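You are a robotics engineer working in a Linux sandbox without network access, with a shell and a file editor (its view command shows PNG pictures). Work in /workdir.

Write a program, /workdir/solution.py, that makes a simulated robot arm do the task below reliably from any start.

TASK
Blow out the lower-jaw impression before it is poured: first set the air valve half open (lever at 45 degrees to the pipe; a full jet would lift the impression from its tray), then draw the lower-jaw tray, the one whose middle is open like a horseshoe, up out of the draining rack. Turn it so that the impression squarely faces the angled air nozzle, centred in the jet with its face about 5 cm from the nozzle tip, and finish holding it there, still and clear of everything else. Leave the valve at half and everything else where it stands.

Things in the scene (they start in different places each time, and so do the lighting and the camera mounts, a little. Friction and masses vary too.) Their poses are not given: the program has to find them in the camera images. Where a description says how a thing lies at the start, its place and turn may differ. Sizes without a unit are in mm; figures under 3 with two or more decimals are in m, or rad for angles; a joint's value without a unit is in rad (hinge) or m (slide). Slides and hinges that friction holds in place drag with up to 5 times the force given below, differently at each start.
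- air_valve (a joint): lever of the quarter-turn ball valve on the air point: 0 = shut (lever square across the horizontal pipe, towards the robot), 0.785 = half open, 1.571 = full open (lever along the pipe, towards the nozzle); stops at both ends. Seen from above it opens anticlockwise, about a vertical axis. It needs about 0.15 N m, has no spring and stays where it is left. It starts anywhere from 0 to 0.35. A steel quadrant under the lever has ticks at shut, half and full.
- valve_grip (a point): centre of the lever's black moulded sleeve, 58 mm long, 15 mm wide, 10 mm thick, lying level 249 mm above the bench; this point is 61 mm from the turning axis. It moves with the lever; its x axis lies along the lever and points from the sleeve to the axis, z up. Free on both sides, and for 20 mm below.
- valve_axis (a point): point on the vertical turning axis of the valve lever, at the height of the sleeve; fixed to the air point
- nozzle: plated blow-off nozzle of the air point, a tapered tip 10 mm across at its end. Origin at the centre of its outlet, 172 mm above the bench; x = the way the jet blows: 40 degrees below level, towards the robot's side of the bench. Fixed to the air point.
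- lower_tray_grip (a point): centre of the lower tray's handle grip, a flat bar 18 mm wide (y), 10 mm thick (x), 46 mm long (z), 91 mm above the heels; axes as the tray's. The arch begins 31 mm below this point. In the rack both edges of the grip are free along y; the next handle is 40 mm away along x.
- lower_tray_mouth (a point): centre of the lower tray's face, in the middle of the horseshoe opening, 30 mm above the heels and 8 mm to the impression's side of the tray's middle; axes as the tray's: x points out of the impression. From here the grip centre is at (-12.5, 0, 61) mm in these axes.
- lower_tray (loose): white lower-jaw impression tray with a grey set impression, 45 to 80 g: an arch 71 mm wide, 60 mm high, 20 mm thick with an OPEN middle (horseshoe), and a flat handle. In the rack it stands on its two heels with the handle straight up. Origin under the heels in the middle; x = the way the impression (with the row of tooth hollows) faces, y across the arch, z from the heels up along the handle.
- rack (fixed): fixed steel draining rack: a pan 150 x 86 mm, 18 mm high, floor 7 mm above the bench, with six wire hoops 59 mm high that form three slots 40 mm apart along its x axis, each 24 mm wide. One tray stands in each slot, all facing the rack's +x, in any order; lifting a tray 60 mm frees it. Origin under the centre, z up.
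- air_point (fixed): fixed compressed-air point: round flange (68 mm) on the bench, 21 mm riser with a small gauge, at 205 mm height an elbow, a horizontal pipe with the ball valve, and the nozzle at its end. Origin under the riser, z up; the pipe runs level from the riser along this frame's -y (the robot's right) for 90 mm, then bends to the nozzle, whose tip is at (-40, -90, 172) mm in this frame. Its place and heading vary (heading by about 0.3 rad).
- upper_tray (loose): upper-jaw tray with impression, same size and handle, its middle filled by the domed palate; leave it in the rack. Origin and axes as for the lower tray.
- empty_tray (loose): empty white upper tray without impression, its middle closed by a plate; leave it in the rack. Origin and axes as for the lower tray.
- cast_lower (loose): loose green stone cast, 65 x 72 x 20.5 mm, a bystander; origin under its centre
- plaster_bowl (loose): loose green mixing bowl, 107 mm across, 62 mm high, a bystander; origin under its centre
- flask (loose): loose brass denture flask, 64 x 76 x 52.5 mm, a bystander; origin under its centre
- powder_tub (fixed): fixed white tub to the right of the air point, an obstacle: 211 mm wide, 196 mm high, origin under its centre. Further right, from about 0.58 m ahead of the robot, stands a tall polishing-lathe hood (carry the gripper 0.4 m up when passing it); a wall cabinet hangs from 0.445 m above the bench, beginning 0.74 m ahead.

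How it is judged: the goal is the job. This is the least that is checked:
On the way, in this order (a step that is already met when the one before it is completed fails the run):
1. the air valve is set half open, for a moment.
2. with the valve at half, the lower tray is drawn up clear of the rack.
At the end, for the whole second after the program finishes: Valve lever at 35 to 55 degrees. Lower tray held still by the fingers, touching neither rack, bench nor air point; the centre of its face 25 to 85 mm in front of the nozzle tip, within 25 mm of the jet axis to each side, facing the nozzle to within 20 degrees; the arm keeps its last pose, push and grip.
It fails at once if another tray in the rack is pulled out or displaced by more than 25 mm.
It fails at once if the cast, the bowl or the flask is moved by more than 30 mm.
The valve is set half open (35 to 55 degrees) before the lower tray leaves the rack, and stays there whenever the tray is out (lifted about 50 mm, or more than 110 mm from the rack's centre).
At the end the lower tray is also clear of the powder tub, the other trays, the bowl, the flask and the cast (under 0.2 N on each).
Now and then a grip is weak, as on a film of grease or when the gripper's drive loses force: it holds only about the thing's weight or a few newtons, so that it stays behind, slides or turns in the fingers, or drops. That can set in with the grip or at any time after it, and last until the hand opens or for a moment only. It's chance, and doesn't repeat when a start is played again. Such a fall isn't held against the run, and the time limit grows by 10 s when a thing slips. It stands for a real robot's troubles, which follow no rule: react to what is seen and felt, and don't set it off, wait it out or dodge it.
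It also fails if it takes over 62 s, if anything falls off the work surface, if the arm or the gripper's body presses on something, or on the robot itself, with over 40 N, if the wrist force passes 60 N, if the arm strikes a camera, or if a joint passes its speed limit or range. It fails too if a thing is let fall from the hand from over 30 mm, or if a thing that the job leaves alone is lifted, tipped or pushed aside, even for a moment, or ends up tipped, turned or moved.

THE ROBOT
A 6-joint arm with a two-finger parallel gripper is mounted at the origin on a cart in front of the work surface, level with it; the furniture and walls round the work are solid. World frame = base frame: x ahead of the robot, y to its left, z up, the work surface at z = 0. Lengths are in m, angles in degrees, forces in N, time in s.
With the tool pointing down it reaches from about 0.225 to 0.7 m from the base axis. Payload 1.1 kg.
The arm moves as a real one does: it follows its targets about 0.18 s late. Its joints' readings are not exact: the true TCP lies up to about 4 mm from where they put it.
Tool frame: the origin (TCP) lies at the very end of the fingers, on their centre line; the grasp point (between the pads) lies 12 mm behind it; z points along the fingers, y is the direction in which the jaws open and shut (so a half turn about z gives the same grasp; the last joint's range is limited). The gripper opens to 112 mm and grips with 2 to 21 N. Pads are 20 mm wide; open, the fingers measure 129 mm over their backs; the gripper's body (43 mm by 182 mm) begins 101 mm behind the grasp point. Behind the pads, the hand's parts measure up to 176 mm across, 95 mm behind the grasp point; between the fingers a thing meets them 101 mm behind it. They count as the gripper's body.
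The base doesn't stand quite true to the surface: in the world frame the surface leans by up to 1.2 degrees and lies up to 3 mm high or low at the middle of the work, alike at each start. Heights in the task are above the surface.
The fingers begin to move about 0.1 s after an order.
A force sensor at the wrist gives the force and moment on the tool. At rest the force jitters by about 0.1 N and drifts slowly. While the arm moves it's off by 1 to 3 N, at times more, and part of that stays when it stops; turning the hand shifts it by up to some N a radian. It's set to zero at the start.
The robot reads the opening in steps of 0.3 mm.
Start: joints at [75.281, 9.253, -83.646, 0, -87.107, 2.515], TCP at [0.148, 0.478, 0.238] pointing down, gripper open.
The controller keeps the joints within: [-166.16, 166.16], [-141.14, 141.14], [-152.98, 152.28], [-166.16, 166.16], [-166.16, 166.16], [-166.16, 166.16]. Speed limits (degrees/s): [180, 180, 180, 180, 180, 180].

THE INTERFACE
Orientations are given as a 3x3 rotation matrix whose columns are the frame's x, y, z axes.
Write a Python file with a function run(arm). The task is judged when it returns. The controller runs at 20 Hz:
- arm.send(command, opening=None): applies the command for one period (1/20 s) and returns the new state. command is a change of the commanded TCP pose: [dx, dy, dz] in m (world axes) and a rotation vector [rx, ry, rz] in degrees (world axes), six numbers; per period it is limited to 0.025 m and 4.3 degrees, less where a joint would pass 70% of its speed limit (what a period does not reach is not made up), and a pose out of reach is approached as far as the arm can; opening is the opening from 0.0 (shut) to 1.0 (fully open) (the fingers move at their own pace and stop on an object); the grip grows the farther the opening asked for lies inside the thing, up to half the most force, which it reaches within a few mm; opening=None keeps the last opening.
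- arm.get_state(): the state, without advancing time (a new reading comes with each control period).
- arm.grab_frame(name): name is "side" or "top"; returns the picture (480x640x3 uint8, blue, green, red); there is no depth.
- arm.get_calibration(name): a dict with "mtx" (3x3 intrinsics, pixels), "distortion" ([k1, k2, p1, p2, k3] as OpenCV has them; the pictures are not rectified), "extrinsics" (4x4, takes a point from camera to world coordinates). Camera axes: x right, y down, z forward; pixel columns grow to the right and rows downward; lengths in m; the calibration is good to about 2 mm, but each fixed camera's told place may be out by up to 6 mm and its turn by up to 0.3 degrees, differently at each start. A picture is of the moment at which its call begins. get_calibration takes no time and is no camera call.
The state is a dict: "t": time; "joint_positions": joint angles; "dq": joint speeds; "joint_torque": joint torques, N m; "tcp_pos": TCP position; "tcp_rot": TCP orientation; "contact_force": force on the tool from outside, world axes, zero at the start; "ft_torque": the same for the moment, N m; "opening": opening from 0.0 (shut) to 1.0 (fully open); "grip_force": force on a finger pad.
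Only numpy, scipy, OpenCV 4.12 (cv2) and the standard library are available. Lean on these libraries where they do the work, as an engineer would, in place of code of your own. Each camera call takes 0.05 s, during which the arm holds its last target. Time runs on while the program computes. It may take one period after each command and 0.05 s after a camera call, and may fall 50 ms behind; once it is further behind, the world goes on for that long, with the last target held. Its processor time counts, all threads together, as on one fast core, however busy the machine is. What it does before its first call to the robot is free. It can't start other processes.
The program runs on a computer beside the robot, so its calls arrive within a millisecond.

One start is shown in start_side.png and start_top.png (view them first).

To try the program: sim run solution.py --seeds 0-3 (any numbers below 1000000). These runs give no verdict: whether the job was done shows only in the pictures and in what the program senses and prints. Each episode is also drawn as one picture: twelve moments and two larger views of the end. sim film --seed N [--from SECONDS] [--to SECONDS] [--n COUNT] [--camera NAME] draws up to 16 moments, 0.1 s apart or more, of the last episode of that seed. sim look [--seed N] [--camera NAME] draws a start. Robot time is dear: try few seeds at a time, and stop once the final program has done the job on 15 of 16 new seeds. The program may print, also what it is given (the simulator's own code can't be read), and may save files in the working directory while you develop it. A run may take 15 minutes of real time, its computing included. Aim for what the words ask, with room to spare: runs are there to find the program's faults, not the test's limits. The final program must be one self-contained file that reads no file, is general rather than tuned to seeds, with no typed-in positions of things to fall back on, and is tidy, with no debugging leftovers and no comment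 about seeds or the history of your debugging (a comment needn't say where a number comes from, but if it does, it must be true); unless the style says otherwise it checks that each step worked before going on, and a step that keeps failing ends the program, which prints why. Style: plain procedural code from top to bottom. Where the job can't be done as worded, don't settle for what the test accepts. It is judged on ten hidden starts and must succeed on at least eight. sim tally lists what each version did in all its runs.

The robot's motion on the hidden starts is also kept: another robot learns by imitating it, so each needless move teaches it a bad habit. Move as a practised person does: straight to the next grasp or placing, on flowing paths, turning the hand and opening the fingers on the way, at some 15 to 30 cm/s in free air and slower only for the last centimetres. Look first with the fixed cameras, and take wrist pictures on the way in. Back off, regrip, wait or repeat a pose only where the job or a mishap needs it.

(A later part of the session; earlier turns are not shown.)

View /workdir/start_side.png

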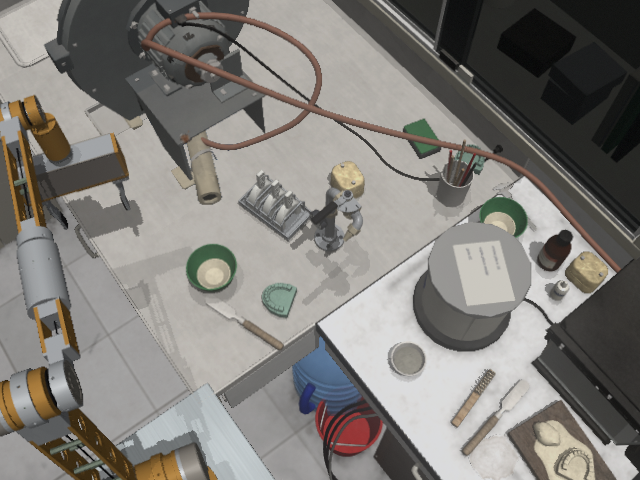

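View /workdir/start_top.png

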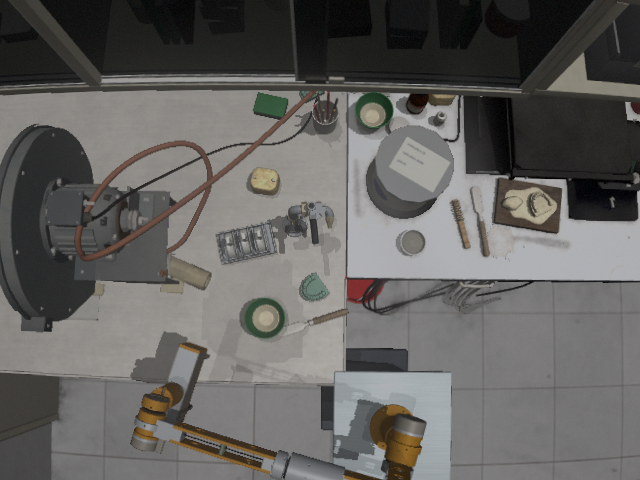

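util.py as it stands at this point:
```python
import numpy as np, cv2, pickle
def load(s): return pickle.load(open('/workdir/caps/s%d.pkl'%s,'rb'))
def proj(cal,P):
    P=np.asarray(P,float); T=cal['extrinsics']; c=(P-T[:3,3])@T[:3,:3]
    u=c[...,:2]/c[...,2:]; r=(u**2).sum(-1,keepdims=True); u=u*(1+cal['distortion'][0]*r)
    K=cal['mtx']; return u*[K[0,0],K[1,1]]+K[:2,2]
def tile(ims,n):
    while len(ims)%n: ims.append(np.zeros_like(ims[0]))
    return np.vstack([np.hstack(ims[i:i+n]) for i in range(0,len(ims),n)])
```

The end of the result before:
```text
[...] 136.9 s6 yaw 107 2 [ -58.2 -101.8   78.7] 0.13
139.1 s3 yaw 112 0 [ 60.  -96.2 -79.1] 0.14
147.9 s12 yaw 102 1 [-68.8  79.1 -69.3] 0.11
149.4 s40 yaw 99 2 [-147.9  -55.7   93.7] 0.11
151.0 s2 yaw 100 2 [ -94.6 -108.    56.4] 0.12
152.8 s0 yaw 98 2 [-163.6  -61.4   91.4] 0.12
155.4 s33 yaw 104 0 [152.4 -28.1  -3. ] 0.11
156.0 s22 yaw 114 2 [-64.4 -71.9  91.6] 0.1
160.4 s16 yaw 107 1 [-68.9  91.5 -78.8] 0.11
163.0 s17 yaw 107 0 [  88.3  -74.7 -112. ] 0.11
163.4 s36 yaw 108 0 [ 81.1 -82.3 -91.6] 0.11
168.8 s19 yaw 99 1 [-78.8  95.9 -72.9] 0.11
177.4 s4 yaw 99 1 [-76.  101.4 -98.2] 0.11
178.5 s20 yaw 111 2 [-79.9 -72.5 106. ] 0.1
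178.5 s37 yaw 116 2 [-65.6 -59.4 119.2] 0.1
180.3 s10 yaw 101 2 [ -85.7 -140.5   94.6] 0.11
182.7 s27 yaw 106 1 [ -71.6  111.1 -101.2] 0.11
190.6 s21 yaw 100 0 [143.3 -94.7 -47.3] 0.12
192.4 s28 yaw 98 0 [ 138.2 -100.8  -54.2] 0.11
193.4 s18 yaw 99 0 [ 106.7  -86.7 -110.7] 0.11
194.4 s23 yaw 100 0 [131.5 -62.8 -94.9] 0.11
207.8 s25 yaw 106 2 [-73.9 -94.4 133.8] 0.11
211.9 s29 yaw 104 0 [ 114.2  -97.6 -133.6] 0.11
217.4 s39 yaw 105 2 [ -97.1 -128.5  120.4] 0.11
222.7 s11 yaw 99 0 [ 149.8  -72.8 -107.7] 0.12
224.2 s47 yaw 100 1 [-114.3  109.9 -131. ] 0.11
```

```bash
cd /workdir; cp solution.py part1.py; cat > part2.py <<'E'


# ---------------------------------------------------------------- moving
# A hand pose is (x, y, z, yaw, tilt): tilt 0 points down, more raises the fingertips towards yaw.

FAST, SLOW = 0.27, 0.08             # m/s
TURN_RATE = np.radians(75)          # rad/s
BLEND = np.hanning(10)[1:-1] / np.hanning(10).sum()
DOWN = np.diag([1.0, -1.0, -1.0, 1.0])


def hand_frame(pose):
    return frame(*pose) @ DOWN


def hand_pose(state, near):
    R = state["tcp_rot"]
    yaw = np.arctan2(R[0, 1], -R[1, 1])
    return np.r_[state["tcp_pos"], near[3] + wrap(yaw - near[3]), np.arctan2(R[2, 0], -R[2, 2])]


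def step(arm, target, pose, opening=None):
    """Command one period. target is the commanded pose, kept up to date in place."""
    turn = Rotation.from_matrix((frame(*pose) @ frame(*target).T)[:3, :3] if False else frame(*pose)[:3, :3] @ frame(*target)[:3, :3].T).as_rotvec(degrees=True)
    state = arm.send(np.r_[pose[:3] - target[:3], turn], opening)
    target[:] = pose
    return state


def glide(arm, target, legs, opening=None, stop=None):
    """Flow through legs of (pose, speed), rounding the corners. Gives False if stop(state) cut it short."""
    poses = np.array([target] + [pose for pose, _ in legs])
    change = np.diff(poses, axis=0)
    durations = np.maximum(np.linalg.norm(change[:, :3], axis=1) / [speed for _, speed in legs],
                           np.linalg.norm(change[:, 3:], axis=1) / TURN_RATE)
    times = np.r_[0, np.cumsum(durations + 1e-6)]
    ticks = np.arange(2 - len(BLEND), times[-1] / PERIOD + len(BLEND)) * PERIOD
    path = np.column_stack([np.convolve(np.interp(ticks, times, column), BLEND, "valid") for column in poses.T])
    for pose in path:
        state = step(arm, target, pose, opening)
        if stop and stop(state):
            return False
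    return True


def hold(arm, target, seconds, opening=None):
    for _ in range(round(seconds / PERIOD)):
        state = step(arm, target, target.copy(), opening)
    return state


def work_fingers(arm, target, opening):
    """Open or close the fingers until they stop. Gives the gap between them."""
    gap = SPAN * hold(arm, target, 0.15, opening)["opening"]
    for _ in range(30):
        last, gap = gap, SPAN * hold(arm, target, PERIOD)["opening"]
        if abs(gap - last) < 0.0004:
            break
    return gap


def raised(pose, height):
    return pose + [0, 0, height, 0, 0]


def survey(arm):
    state = arm.get_state()
    images = {"top": look(arm, "top"), "side": look(arm, "side", 4)}
    cameras = {name: register(arm.get_calibration(name), images[name], state) for name in CAMERAS}
    rack = fit_in_both(cameras, images, [RACK] + 3 * [CLOSED_TRAY], rack_frames, spot_rack(cameras["top"], images["top"]))
    air = fit_in_both(cameras, images, [AIR_POINT, LEVER], air_frames, spot_air_point(cameras["top"], images["top"]))
    evidence = openness(cameras["side"], images["side"], rack[1])
    print(np.round(evidence))
    return cameras, images, np.mean(rack, 0), np.mean(air, 0), evidence.argmax()


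def lever_pose(air, angle, radius=LEVER_RADIUS):
    return np.r_[apply(air_frames([*air[:3], angle])[1], np.array([-radius, 0, LEVER_TCP_Z])), air[2] + angle, 0]


def run(arm):
    cameras, images, rack, air, slot = survey(arm)
    target = START.copy()
    grip = lever_pose(air, air[3])
    glide(arm, target, [(raised(lever_pose(air, air[3], 0.11), 0.045), FAST), (raised(grip, 0.012), 0.15), (grip, SLOW)], 0.36)
    print('lever', work_fingers(arm, target, 0), arm.get_state()['t'])
    glide(arm, target, [(lever_pose(air, a), SLOW) for a in np.linspace(air[3], HALF_OPEN, 9)[1:]])
    print('turned', hold(arm, target, 0.15)['opening'] * SPAN)
    hold(arm, target, 0.2, 0.36)
    tray = rack_frames(rack)[1 + slot]
    grip = np.r_[apply(tray, HANDLE_TCP), rack[2], 0]
    over = grip.copy(); over[2] = 0.24
    mid = (target + grip) / 2; mid[2] = target[2] + 0.04
    glide(arm, target, [(raised(target, 0.035), 0.15), (mid, FAST), (raised(grip, 0.12), FAST), (raised(grip, 0.03), 0.2), (grip, SLOW)])
    print('handle', work_fingers(arm, target, 0), arm.get_state()['t'])
    A = air_frames(air)[0]
    goal = A @ frame(*(NOZZLE + STAND_OFF * JET), 0, JET_DIP) @ frame(*-MOUTH)
    end = np.r_[apply(goal, HANDLE_TCP), air[2], JET_DIP]
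    top = raised(grip, 0.125)
    via = np.r_[apply(A, np.array([-0.17, 0.01, 0.2])), (top[3:] + end[3:]) / 2]
    curve = [((1 - u) ** 2 * top + 2 * u * (1 - u) * via + u * u * end, FAST if u < 0.85 else 0.12) for u in np.linspace(0, 1, 11)[1:]]
    glide(arm, target, [(raised(grip, 0.06), 0.15), (top, FAST)] + curve)
    st = hold(arm, target, 0.3)
    print('end', st['t'], st['opening'] * SPAN, (hand_pose(st, target) - target).round(4))
    arm.extra = dict(cameras=cameras, images=images, rack=rack, air=air, slot=slot)
E
cat part1.py part2.py > solution.py
cat > dev.py <<'E'
import sys,pickle,os; sys.path.insert(0,'/workdir'); import numpy as np, solution
class W:
    def __init__(s,a): s.a=a; s.log=[]; s.frames=[]; s.extra=None
    def send(s,c,o=None): st=s.a.send(c,o); s.log.append((c,o,st)); return st
    def get_state(s): return s.a.get_state()
    def get_calibration(s,n): return s.a.get_calibration(n)
    def grab_frame(s,n): st=s.a.get_state(); f=s.a.grab_frame(n); s.frames.append((n,st,f)); return f
def run(arm):
    w=W(arm)
    try: solution.run(w)
    finally:
        for n in ('top','side'): w.grab_frame(n)
        os.makedirs('/workdir/runs',exist_ok=True); k='%.0f'%(abs(arm.get_calibration('top')['extrinsics'][:3,3].sum())*1e6)
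        print('log',k); pickle.dump(dict(log=w.log,frames=w.frames,extra=w.extra,cal={n:arm.get_calibration(n) for n in('top','side')}),open('/workdir/runs/%s.pkl'%k,'wb'))
E
sim run dev.py --seeds 0-2
```

```text
seed 0: ran (12.33 s, 0.43 s of it while the program computed)
  peaks (forces smoothed over 0.04 s; joint_speed as a share of its limit): {'wrist_N': 7.15, 'joint_speed': 0.69}
  printed:
    [-168.  -72.  101.]
    lever 0.015188243727598565 3.7333
    turned 0.016839139784946236
    handle 0.017829677419354834 8.1333
    end 10.9333 0.017829677419354834 [-0.0006  0.0017  0.0057  0.0363 -0.0144]
    log 1986932
seed 1: ran (11.98 s, 0.38 s of it while the program computed)
  peaks (forces smoothed over 0.04 s; joint_speed as a share of its limit): {'wrist_N': 6.52, 'joint_speed': 0.7}
  printed:
    [-22.  61. -50.]
    lever 0.015188243727598565 3.4333
    turned 0.015848602150537634
    handle 0.017829677419354834 7.5333
    end 10.5833 0.017829677419354834 [-0.0017  0.0048  0.0055  0.0672 -0.0218]
    log 1971619
seed 2: ran (12.0 s, 0.4 s of it while the program computed)
  peaks (forces smoothed over 0.04 s; joint_speed as a share of its limit): {'wrist_N': 7.15, 'joint_speed': 0.68}
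  printed:
    [-105. -112.   67.]
    lever 0.015188243727598565 3.7
    turned 0.016508960573476703
    handle 0.017829677419354834 7.85
    end 10.6 0.017829677419354834 [-0.0006  0.0004  0.0053  0.0283 -0.0124]
    log 1979433
seed 0 drawn, picture: /workdir/pics/film_57_0.png
seed 1 drawn, picture: /workdir/pics/film_57_1.png
seed 2 drawn, picture: /workdir/pics/film_57_2.png
3 run
```

View /workdir/pics/film_57_0.png

```bash
cd /workdir; python3 -c "
from util import *
np.set_printoptions(precision=2,suppress=True,linewidth=200)
ims=[]
for k in ('1986932','1971619','1979433'):
    d=pickle.load(open('runs/%s.pkl'%k,'rb'))
    for n,st,f in d['frames'][-2:]:
        c=proj(d['cal'][n],st['tcp_pos']+[.05,0,0]).astype(int); ims.append(cv2.resize(f[c[1]-50:c[1]+50,c[0]-50:c[0]+50],None,fx=6,fy=6,interpolation=cv2.INTER_CUBIC))
cv2.imwrite('z1.png',tile(ims[::2]+ims[1::2],3))
d=pickle.load(open('runs/1971619.pkl','rb'))
for c,o,st in d['log'][30::2]: print('%.2f'%st['t'],(st['tcp_pos']*1e3).round(),st['contact_force'].round(1),'%.1f %.1f'%(st['opening']*112,st['grip_force']),st['dq'].round(),st['ft_torque'])
"
```

View /workdir/z1.png

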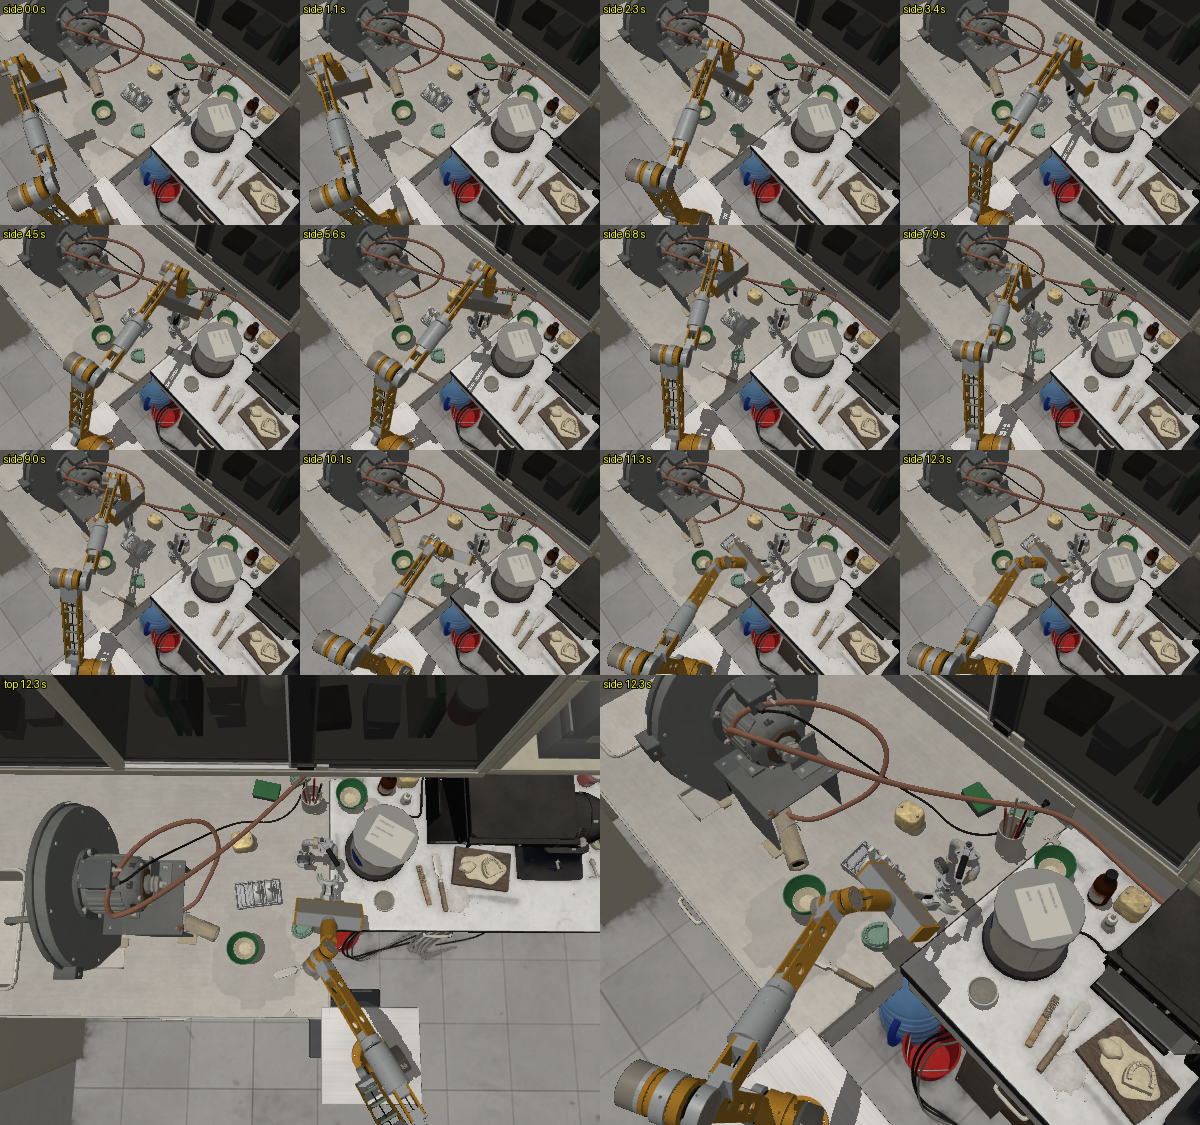

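```text
2.18 [401. 277. 270.] [ 0.5  1.  -0.3] 40.3 0.0 [-30.  12.  17.   0.  -5.  10.] [ 0.03 -0.    0.  ]
2.28 [422. 260. 272.] [0.6 0.6 1. ] 40.3 0.0 [-29.  14.  20.  -0.  -5.  11.] [-0.01  0.03 -0.  ]
2.38 [443. 244. 275.] [-0.1  0.5  0.7] 40.3 0.0 [-26.  16.  21.  -0.  -4.  11.] [0.   0.01 0.01]
2.48 [462. 232. 275.] [ 0.4 -0.1  0. ] 40.3 0.0 [-19.  17.  18.  -0.  -1.   7.] [-0.04 -0.    0.  ]
2.58 [478. 224. 271.] [0.  0.4 0.2] 40.3 0.0 [-11.  18.  14.   0.   5.   1.] [-0.02 -0.    0.  ]
2.68 [492. 223. 264.] [-0.3 -0.6  0.7] 40.3 0.0 [-5. 17. 10.  0.  9. -2.] [-0.01 -0.   -0.01]
2.78 [504. 225. 255.] [0.9 1.  0.9] 40.3 0.0 [-3. 14.  6.  0.  8. -2.] [ 0.04 -0.1  -0.  ]
2.88 [510. 226. 246.] [-0.5  0.4  0.1] 40.3 0.0 [-1.  8. -0. -0.  7. -2.] [-0.02 -0.02  0.01]
2.98 [514. 227. 241.] [-0.6  0.2 -0.2] 40.3 0.0 [-0.  3.  0. -0.  5. -1.] [-0.01  0.01  0.01]
3.08 [516. 228. 239.] [-0.4  0.2 -0. ] 40.3 0.0 [-0.  1. -2. -0.  2. -0.] [-0.    0.03  0.01]
3.18 [516. 228. 237.] [-0.3  0.3  0. ] 37.3 0.0 [-0.  0. -1. -0.  1. -0.] [0.01 0.02 0.  ]
3.28 [515. 227. 236.] [-0.2  0.3 -0. ] 25.8 0.0 [-0.  0. -1.  0. -0. -0.] [-0.    0.02 -0.  ]
3.38 [515. 227. 236.] [-0.6  0.5  0.4] 15.2 10.5 [-0. -0. -0.  0.  0.  6.] [ 0.04  0.03 -0.09]
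3.48 [515. 227. 236.] [-0.5  0.7  1.1] 15.2 10.5 [-0. -0. -0.  0.  0. -1.] [ 0.06  0.04 -0.11]
3.58 [515. 227. 236.] [-0.7  0.9  1.3] 15.2 10.5 [ 0. -0. -0. -0.  0. -3.] [ 0.08  0.04 -0.12]
3.68 [515. 227. 236.] [-0.8  1.   2.1] 15.2 10.7 [ -0.  -0.  -0.   0.   0. -14.] [ 0.13  0.07 -0.27]
3.78 [515. 227. 236.] [-1.   3.2  4.1] 15.8 11.2 [ -3.  -0.  -0.   1.  -1. -39.] [ 0.39  0.24 -0.32]
3.88 [516. 222. 236.] [-2.6  1.8  4.4] 15.8 11.2 [ -6.  -1.  -1.   1.  -0. -60.] [ 0.37  0.37 -0.34]
3.98 [518. 216. 236.] [-4.1  2.4  4.9] 16.2 11.2 [ -7.  -0.  -0.  -0.  -1. -67.] [ 0.33  0.65 -0.33]
4.08 [520. 209. 236.] [-3.2  1.9  5.4] 16.2 11.2 [ -8.   0.   0.  -0.   0. -69.] [ 0.34  0.59 -0.3 ]
4.18 [524. 202. 236.] [-2.8  1.7  4.6] 16.2 11.1 [ -7.   2.   3.  -0.  -1. -61.] [ 0.36  0.52 -0.31]
4.28 [527. 197. 236.] [-2.5  2.1  4.4] 16.2 11.0 [ -5.   2.   3.  -0.  -1. -42.] [ 0.34  0.52 -0.25]
4.38 [529. 194. 236.] [-2.5  2.1  4.8] 15.8 10.9 [ -2.   1.   1.   0.  -0. -20.] [ 0.33  0.48 -0.25]
4.48 [530. 193. 236.] [-2.8  1.7  4.8] 15.8 10.7 [-1.  1.  1.  0. -0. -9.] [ 0.33  0.56 -0.23]
4.58 [531. 192. 236.] [-3.5  2.   5.4] 15.8 10.5 [-1.  0.  1.  0. -0. -3.] [ 0.37  0.73 -0.16]
4.68 [534. 190. 234.] [-0.1  0.1 -0.5] 24.1 0.0 [-4.  1.  0. -0.  4. -0.] [0.01 0.01 0.01]
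4.78 [536. 186. 234.] [ 0.4 -1.3 -0.3] 36.3 0.0 [-2.  1.  0. -1. -4.  0.] [-0.11 -0.03  0.01]
4.88 [534. 186. 234.] [-0.1  0.  -0.1] 40.0 0.0 [ 0.  0.  1.  0. -4.  0.] [-0.    0.02 -0.01]
4.98 [534. 186. 237.] [-0.7 -0.5  0.1] 40.3 0.0 [-1.  0.  8. -1. -7.  0.] [-0.01  0.04  0.  ]
5.08 [534. 187. 246.] [-0.6  0.5 -0.3] 40.3 0.0 [  2.  -0.  14.   0. -12.  -3.] [-0.03  0.01  0.01]
5.18 [534. 191. 258.] [-0.  -0.4  0.9] 40.3 0.0 [  6.   2.  17.   0. -13. -15.] [-0.02  0.02 -0.01]
5.28 [534. 200. 266.] [-0.6 -1.  -0.2] 40.3 0.0 [ 12.   6.  17.   0. -10. -32.] [-0.04  0.02  0.02]
5.38 [533. 216. 271.] [-0.5 -0.9 -0.9] 40.3 0.0 [ 17.  10.  17.   0.  -7. -46.] [-0.01  0.02  0.01]
5.48 [532. 236. 273.] [-0.1  0.2  0.3] 40.3 0.0 [ 19.  12.  18.   0.  -6. -52.] [-0.    0.    0.01]
5.58 [530. 257. 274.] [ 0.7  0.4 -0.3] 40.3 0.0 [ 19.  13.  19.  -0.  -5. -55.] [-0.02  0.02 -0.01]
5.68 [529. 278. 274.] [ 0.1  0.4 -0.4] 40.3 0.0 [ 18.  14.  16.  -0.  -2. -56.] [ 0.01  0.   -0.  ]
5.78 [527. 299. 269.] [ 0.2  0.5 -0.2] 40.3 0.0 [ 18.  15.  10.  -0.   4. -57.] [-0.    0.02 -0.01]
5.88 [526. 320. 258.] [-0.2  0.3 -0. ] 40.3 0.0 [ 17.  16.   6.   0.  10. -58.] [0.   0.01 0.02]
5.98 [524. 342. 244.] [-1.6 -0.8 -0.3] 40.3 0.0 [ 17.  17.   5.  -0.  12. -59.] [-0.01  0.01  0.  ]
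6.08 [523. 363. 229.] [ 1.3 -0.3  0.6] 40.3 0.0 [ 16.  18.   6.   0.  12. -60.] [0.   0.01 0.  ]
6.18 [522. 383. 213.] [0.2 0.8 0.5] 40.3 0.0 [ 14.  16.   3.  -0.  17. -48.] [ 0.01  0.02 -0.02]
6.28 [520. 401. 197.] [0.3 0.5 0.1] 40.3 0.0 [ 12.  11.  -4.  -0.  19. -31.] [ 0.02 -0.   -0.01]
6.38 [520. 410. 180.] [-0.2  0.9  0.2] 40.3 0.0 [  3.   6. -15.   0.  21. -14.] [ 0.02 -0.    0.01]
6.48 [520. 414. 161.] [ 0.1  0.3 -0.5] 40.3 0.0 [  1.   5. -19.  -0.  23.  -5.] [ 0.01  0.02 -0.01]
6.58 [520. 414. 141.] [-0.4  0.6  0.6] 40.3 0.0 [ -0.   5. -18.  -0.  21.  -2.] [ 0.    0.02 -0.  ]
6.68 [519. 413. 123.] [-0.7 -0.2 -0.2] 40.3 0.0 [ -1.   5. -15.  -0.  16.  -1.] [0.01 0.01 0.01]
6.78 [520. 411. 109.] [-0.6  1.  -0.4] 40.3 0.0 [ -2.   4. -11.  -0.  15.   1.] [ 0.01  0.01 -0.  ]
6.88 [520. 411.  97.] [ 0.5  0.4 -0.3] 40.3 0.0 [ 1.  3. -9.  0. 11.  1.] [-0.   -0.02 -0.  ]
6.98 [519. 411.  88.] [-0.   0.4 -0. ] 40.3 0.0 [-0.  3. -7. -0.  9.  1.] [ 0.03  0.03 -0.01]
7.08 [519. 410.  81.] [-0.1  0.5  0.1] 40.3 0.0 [-1.  2. -4. -0.  6.  0.] [-0.    0.01  0.01]
7.18 [519. 410.  77.] [-0.3  0.5 -0.4] 40.3 0.0 [ 1.  1. -2.  0.  3.  0.] [-0.02  0.02 -0.  ]
7.28 [519. 410.  76.] [ 0.   0.2 -0. ] 37.3 0.0 [-0.  0. -1. -0.  1.  0.] [0.02 0.01 0.  ]
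7.38 [520. 409.  75.] [ 0.2 -0.1  0.3] 25.8 0.0 [-0.  0. -0. -0.  0.  0.] [-0.03 -0.01  0.01]
7.48 [519. 410.  75.] [-0.8  0.1  1.3] 17.8 10.5 [-0. -0. -1. -0.  0. -1.] [-0.12  0.16 -0.01]
7.58 [519. 410.  75.] [-0.9  0.2  1. ] 17.8 10.5 [ 0.  0.  0. -0. -0.  0.] [-0.05  0.17  0.  ]
7.68 [519. 410.  75.] [-0.8  0.1  1. ] 17.8 10.5 [-0.  0. -0. -0. -0.  0.] [-0.06  0.16  0.  ]
7.78 [519. 409.  75.] [-0.2  0.6  0.5] 17.8 10.5 [-0. -0.  0.  0.  0. -0.] [ 0.05  0.01 -0.02]
7.88 [518. 409.  76.] [ 0.3  0.4 -1.8] 17.8 10.5 [  0.  -1.   5.   0. -13.   0.] [-0.01 -0.   -0.02]
7.98 [517. 407.  86.] [-0.5 -0.1 -0.9] 17.8 10.5 [-0. -5. 10. -0. -9.  1.] [-0.   -0.08 -0.01]
8.08 [518. 408. 102.] [ 0.2  1.2 -0.8] 17.8 10.5 [ -0.  -5.  15.   1. -18.  -2.] [-0.02  0.13  0.01]
8.18 [519. 409. 120.] [ 0.1  0.4 -1.2] 17.8 10.5 [  0.  -5.  17.   0. -18.   0.] [-0.01 -0.01 -0.01]
8.28 [520. 410. 139.] [-0.3  0.9 -0.4] 17.8 10.5 [ -0.  -5.  21.   0. -26.   1.] [-0.   -0.03 -0.01]
8.38 [520. 410. 161.] [0.1 0.7 0.3] 17.8 10.5 [ -1.  -8.  17.   3. -23.   6.] [ 0.03 -0.02  0.  ]
8.48 [515. 408. 181.] [ 0.7  1.  -1.5] 17.8 10.5 [ -3. -16.  -2.  10. -13.  22.] [-0.02 -0.03 -0.01]
8.58 [509. 400. 194.] [ 0.3  1.6 -0.2] 17.8 10.5 [-13. -29. -31.  14.   8.  37.] [0.   0.03 0.  ]
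8.68 [502. 385. 199.] [ 0.6  0.9 -1.2] 17.8 10.5 [-16. -36. -48.  18.  21.  45.] [-0.02 -0.02  0.  ]
8.78 [492. 367. 200.] [ 0.3  0.1 -0.8] 17.8 10.5 [-19. -39. -53.  19.  22.  48.] [-0.11  0.06  0.01]
8.88 [486. 348. 199.] [ 0.3 -1.2 -1. ] 17.8 10.5 [-17. -39. -54.  12.  32.  52.] [-0.15 -0.03 -0.03]
8.98 [478. 334. 198.] [-0.2 -0.1 -0.8] 17.8 10.5 [-16. -39. -53.  15.  34.  50.] [-0.12  0.05 -0.01]
9.08 [471. 319. 197.] [ 0.3 -0.4 -0.8] 17.8 10.5 [-15. -39. -51.  12.  36.  51.] [-0.2   0.06 -0.01]
9.18 [465. 305. 195.] [ 0.2  0.5 -0.3] 17.8 10.5 [-13. -38. -49.   8.  38.  52.] [-0.2   0.07  0.01]
9.28 [461. 291. 194.] [ 0.4  0.2 -0.1] 17.8 10.5 [-10. -37. -48.   3.  40.  56.] [-0.21  0.12  0.  ]
9.38 [457. 279. 192.] [-1.2 -0.1 -0.8] 17.8 10.5 [ -6. -35. -46.  -3.  42.  62.] [-0.21  0.16 -0.01]
9.48 [455. 267. 189.] [-0.4  0.3 -1.2] 17.8 10.5 [ -1. -33. -43. -13.  43.  70.] [-0.24  0.18 -0.01]
9.58 [454. 255. 186.] [-0.5  0.8  0.4] 17.8 10.5 [  3. -30. -41. -25.  43.  83.] [-0.25  0.23  0.  ]
9.68 [454. 243. 183.] [ 0.2 -0.6 -0.4] 17.8 10.5 [  9. -26. -38. -40.  42.  99.] [-0.22  0.28 -0.  ]
9.78 [454. 233. 180.] [-0.4 -0.7  0.2] 17.8 10.5 [ 15. -20. -35. -57.  37. 114.] [-0.21  0.34 -0.01]
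9.88 [456. 223. 177.] [-0.4 -0.3 -0.6] 17.8 10.5 [ 17. -13. -28. -68.  28. 122.] [-0.17  0.37 -0.  ]
9.98 [458. 216. 174.] [-0.4  0.4 -1.2] 17.8 10.5 [ 18.  -5. -22. -75.  18. 124.] [-0.13  0.42 -0.02]
10.08 [461. 209. 171.] [ 0.5  0.1 -1. ] 17.8 10.5 [ 18.   0. -17. -78.   8. 124.] [-0.09  0.43 -0.  ]
10.18 [464. 205. 170.] [-0.4  0.6  0. ] 17.8 10.5 [ 15.   3. -10. -62.  -0.  98.] [-0.07  0.44 -0.01]
10.28 [466. 203. 169.] [-0.  -0.2 -0.7] 17.8 10.5 [  9.   3.  -5. -33.  -2.  53.] [-0.02  0.47  0.  ]
10.38 [467. 203. 169.] [-0.4  0.2 -0.7] 17.8 10.5 [  4.   1.  -2. -13.  -1.  21.] [-0.04  0.47 -0.01]
10.48 [467. 203. 169.] [-0.2  0.3 -0.4] 17.8 10.5 [ 1.  1. -1. -5. -0.  6.] [-0.01  0.47 -0.01]
10.58 [467. 202. 167.] [-0.4  0.5 -1. ] 17.8 10.5 [-0.  1. -1. -2.  0.  2.] [-0.02  0.48  0.  ]
```

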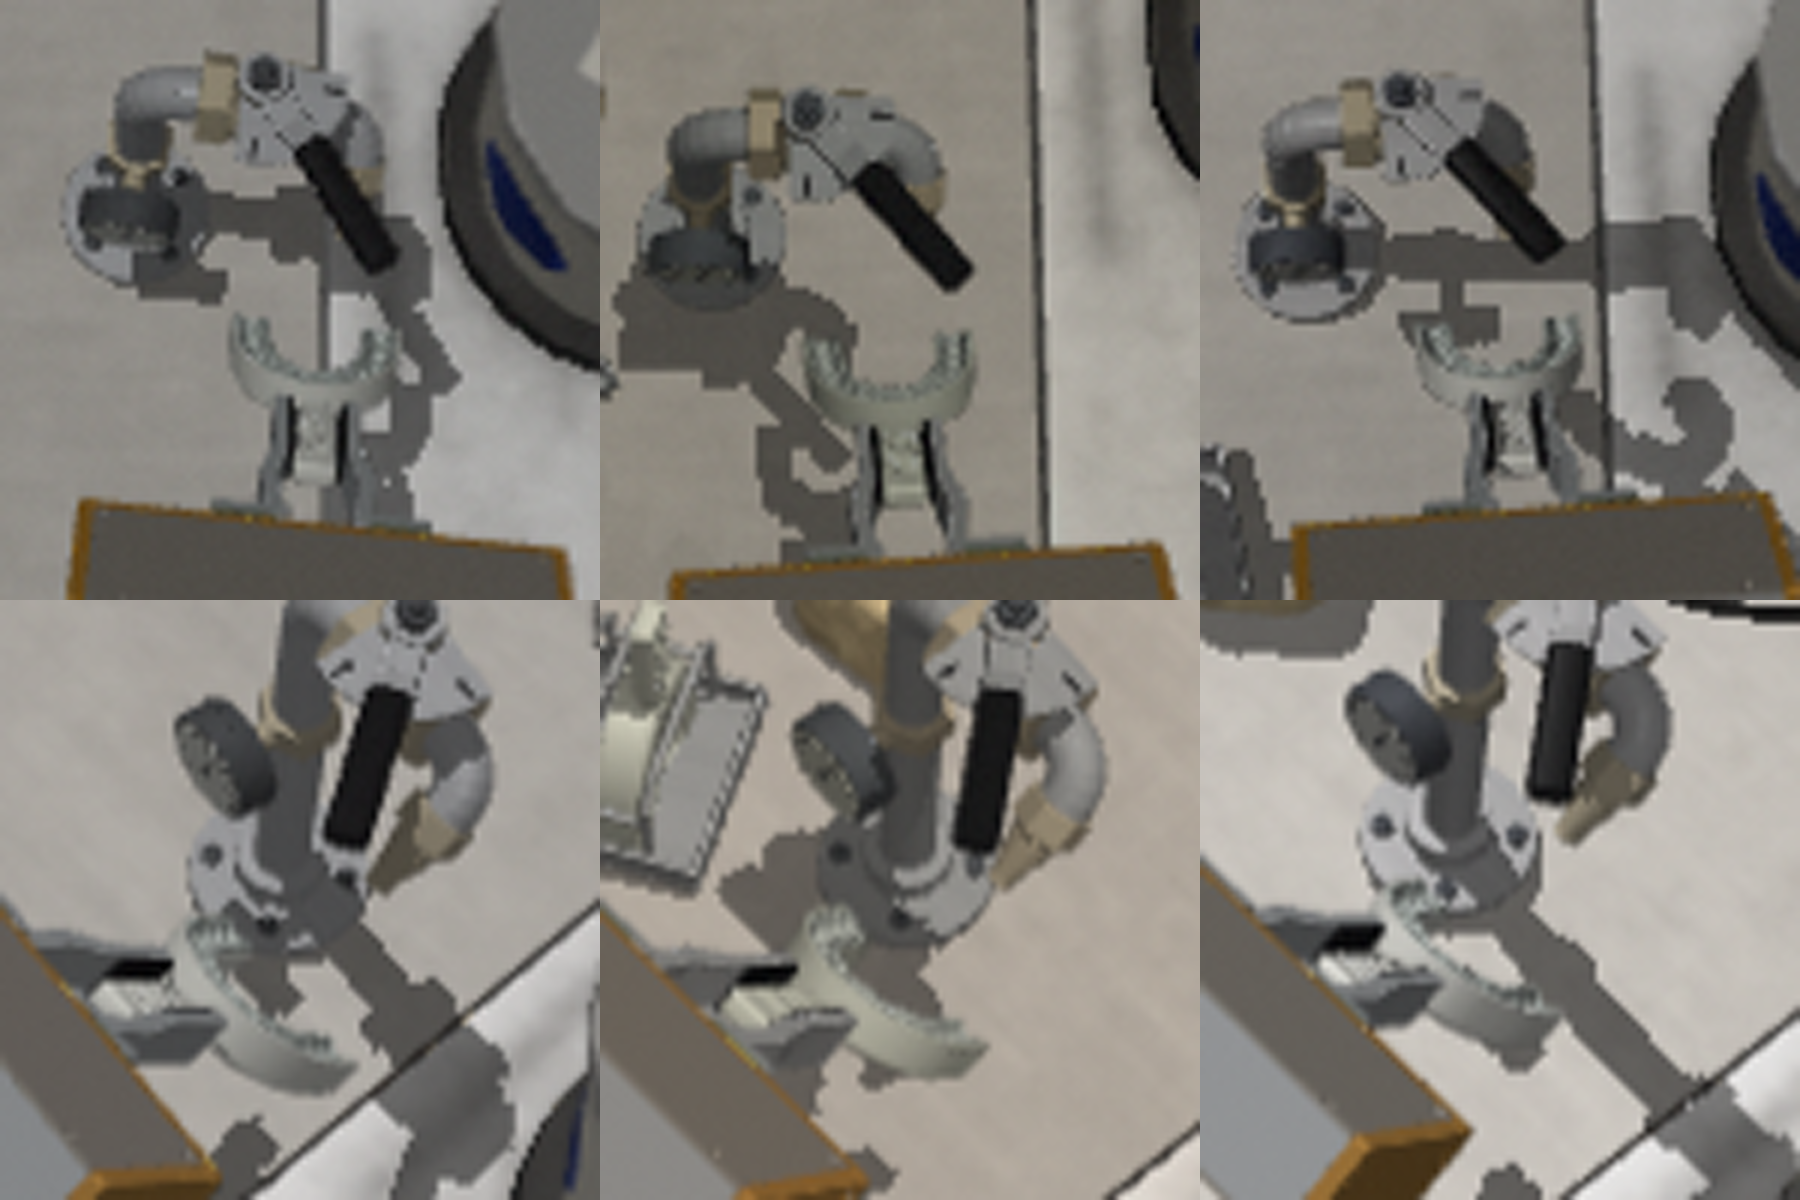

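```bash
cd /workdir; python3 - <<'E'
s=open('part2.py').read()
s=s.replace("Rotation.from_matrix((frame(*pose) @ frame(*target).T)[:3, :3] if False else frame(*pose)[:3, :3] @ frame(*target)[:3, :3].T)","Rotation.from_matrix(frame(*pose)[:3, :3] @ frame(*target)[:3, :3].T)")
s=s.replace("""    glide(arm, target, [(lever_pose(air, a), SLOW) for a in np.linspace(air[3], HALF_OPEN, 9)[1:]])
    print('turned', hold(arm, target, 0.15)['opening'] * SPAN)
""","""    swing_lever(arm, target, air)
""")
s=s.replace("def run(arm):",'''def swing_lever(arm, target, air):
    """Carry the gripped lever round. The arm gives way to its drag, so go by where the hand really is."""
    axis = lever_pose(air, 0, radius=0)
    asked, state = [air[3]] * 4, arm.get_state()
    for i in range(60):
        x, y = axis[:2] - state["tcp_pos"][:2]
        left = HALF_OPEN - wrap(np.arctan2(y, x) - air[2])
        if abs(left) < np.radians(1.5):
            break
        limit = TURN_RATE * PERIOD * min(0.2 * (i + 1), 0.8)
        asked.append(asked[-1] + np.clip(0.35 * (left - (asked[-1] - asked[-4])), -limit, limit))
        pose = lever_pose(air, asked[-1])
        pose[3] = air[2] + np.clip(asked[-1], *sorted([air[3], HALF_OPEN]))
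        state = step(arm, target, pose)
    print('swing', i, np.degrees(asked[-1]).round(1))


def run(arm):''')
s=s.replace("[(raised(target, 0.035), 0.15), (mid, FAST)","[(raised(lever_pose(air, HALF_OPEN), 0.035), 0.15), (mid, FAST)")
s=s.replace("(top[3:] + end[3:]) / 2]","0.35 * top[3] + 0.65 * end[3], 0.4 * end[4]]").replace("FAST if u < 0.85 else 0.12","0.22 if u < 0.65 else 0.15 if u < 0.85 else 0.1")
s=s.replace("    arm.extra","""    c=cameras['top']; print('lever', np.degrees(fit(c, greys(look(arm,'top')), [AIR_POINT, LEVER], air_frames, [*air[:3], HALF_OPEN], [.001,.001,.015,.015], (1.2, 0))[2:] - [air[2], 0]).round(1))
    arm.extra""")
open('part2.py','w').write(s)
E
cat part1.py part2.py > solution.py; rm runs/*; sim run dev.py --seeds 3-14 | grep -v drawn | tr -d '\n' | sed 's/seed /\nseed /g; s/peaks ([^)]*)//g; s/  */ /g; s/\(\.[0-9][0-9][0-9][0-9]\)[0-9]*/\1/g'
cat > ends.py <<'E'
from util import *; import glob,os,sys
ims=[]
for p in sorted(glob.glob('runs/*.pkl'),key=os.path.getmtime)[-int(sys.argv[1]):]:
    d=pickle.load(open(p,'rb'))
    for n,st,f in d['frames'][-2:]:
        c=proj(d['cal'][n],st['tcp_pos']+[.05,.05,0]).astype(int); im=cv2.resize(f[c[1]-60:c[1]+60,c[0]-60:c[0]+60],None,fx=2.6,fy=2.6,interpolation=cv2.INTER_CUBIC); cv2.putText(im,p[5:-4],(2,14),0,.5,(0,0,255)); ims.append(im)
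cv2.imwrite('z1.png',tile(ims,6))
E
python3 ends.py 12
```

View /workdir/z1.png

```text

seed 3: ran (11.91 s, 0.36 s of it while the program computed) : {'wrist_N': 5.82, 'joint_speed': 0.69} printed: [ 69. -107. -85.] lever 0.0151 3.5083 swing 17 48.4 handle 0.0178 7.4083 end 10.4583 0.0178 [-0.0001 0.0009 0.0043 0.0231 -0.012 ] lever [-0.1 45.5] log 1989215
seed 4: ran (12.26 s, 0.36 s of it while the program computed) : {'wrist_N': 15.37, 'joint_speed': 0.4} printed: [ -79. 110. -103.] lever 0.0148 3.8583 swing 19 57.3 handle 0.0178 7.9583 end 10.8083 0.0178 [ 0.0008 -0.0013 0.0027 -0.0041 0.0005] lever [-0.4 45.5] log 1968622
seed 5: ran (12.66 s, 0.41 s of it while the program computed) : {'wrist_N': 9.96, 'joint_speed': 0.5} printed: [-94. -46. 73.] lever 0.0151 3.8083 swing 23 53.1 handle 0.0178 8.2083 end 11.2083 0.0003 [ 0.001 -0.0016 0.003 -0.005 0.0012] lever [ 0.9 44.5] log 1973302
seed 6: ran (12.37 s, 0.42 s of it while the program computed) : {'wrist_N': 6.3, 'joint_speed': 0.5} printed: [ -74. -117. 90.] lever 0.0148 3.6667 swing 23 48.1 handle 0.0178 7.9667 end 10.9167 0.0178 [ 0.0011 -0.0016 0.003 -0.0047 0.0019] lever [ 0.5 44.8] log 1963498
seed 7: ran (12.12 s, 0.42 s of it while the program computed) : {'wrist_N': 10.35, 'joint_speed': 0.65} printed: [ 80. -74. -14.] lever 0.0151 3.6167 swing 21 52.6 handle 0.0178 7.7167 end 10.6667 0.0178 [ 0.0017 -0.0012 0.0041 -0.0031 0.0046] lever [ 0. 44.1] log 1978476
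seed 8: ran (12.71 s, 0.31 s of it while the program computed) : {'wrist_N': 12.11, 'joint_speed': 0.38} printed: [-40. -71. 83.] lever 0.0151 3.7083 swing 24 53.9 handle 0.0178 8.2083 end 11.2583 0.0178 [ 0.0009 -0.0015 0.0024 -0.0032 0.0003] lever [-0.3 45.8] log 1970359
seed 9: ran (12.29 s, 0.34 s of it while the program computed) : {'wrist_N': 10.75, 'joint_speed': 0.67} printed: [-42. 64. -54.] lever 0.0151 3.6917 swing 21 54.9 handle 0.0181 7.7917 end 10.8417 0.0181 [ 0.0005 -0.0001 0.0042 0.0023 0.0002] lever [ 1. 43.7] log 1963383
seed 10: ran (12.53 s, 0.33 s of it while the program computed) : {'wrist_N': 9.89, 'joint_speed': 0.37} printed: [ -88. -155. 102.] lever 0.0151 3.7333 swing 22 52.6 handle 0.0181 8.0333 end 11.0833 0.0181 [ 0.0003 -0.0007 0.0021 -0.0012 0.0001] lever [ 0.2 45. ] log 1986070
seed 11: ran (11.87 s, 0.33 s of it while the program computed) : {'wrist_N': 8.77, 'joint_speed': 0.62} printed: [ 149. -74. -116.] lever 0.0151 3.575 swing 21 50.8 handle 0.0178 7.575 end 10.425 0.0178 [ 0.0011 -0.001 0.004 -0.0038 0.0037] lever [-0.2 44.6] log 1943911
seed 12: ran (11.81 s, 0.36 s of it while the program computed) : {'wrist_N': 5.32, 'joint_speed': 0.52} printed: [-79. 86. -89.] lever 0.0148 3.6083 swing 17 47.7 handle 0.0178 7.5083 end 10.3583 0.0178 [ 0.0011 -0.0015 0.0032 -0.0041 0.0019] lever [ 1.3 44.5] log 1973218
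seed 13: ran (12.58 s, 0.43 s of it while the program computed) : {'wrist_N': 14.31, 'joint_speed': 0.36} printed: [-152. 92. -27.] lever 0.0148 4.0333 swing 19 54.6 handle 0.0178 8.1833 end 11.1333 0.0178 [ 0.0006 -0.002 0.0022 -0.0041 -0.0006] lever [ 0.7 46. ] log 1963124
seed 14: ran (12.6 s, 0.4 s of it while the program computed) : {'wrist_N': 8.18, 'joint_speed': 0.36} printed: [ 2. -33. 61.] lever 0.0148 3.85 swing 20 48.9 handle 0.0178 8.1 end 11.15 0.0178 [ 0.0008 -0.0014 0.0025 -0.0029 0.0006] lever [ 0.7 45.4] log 194006312 run
```

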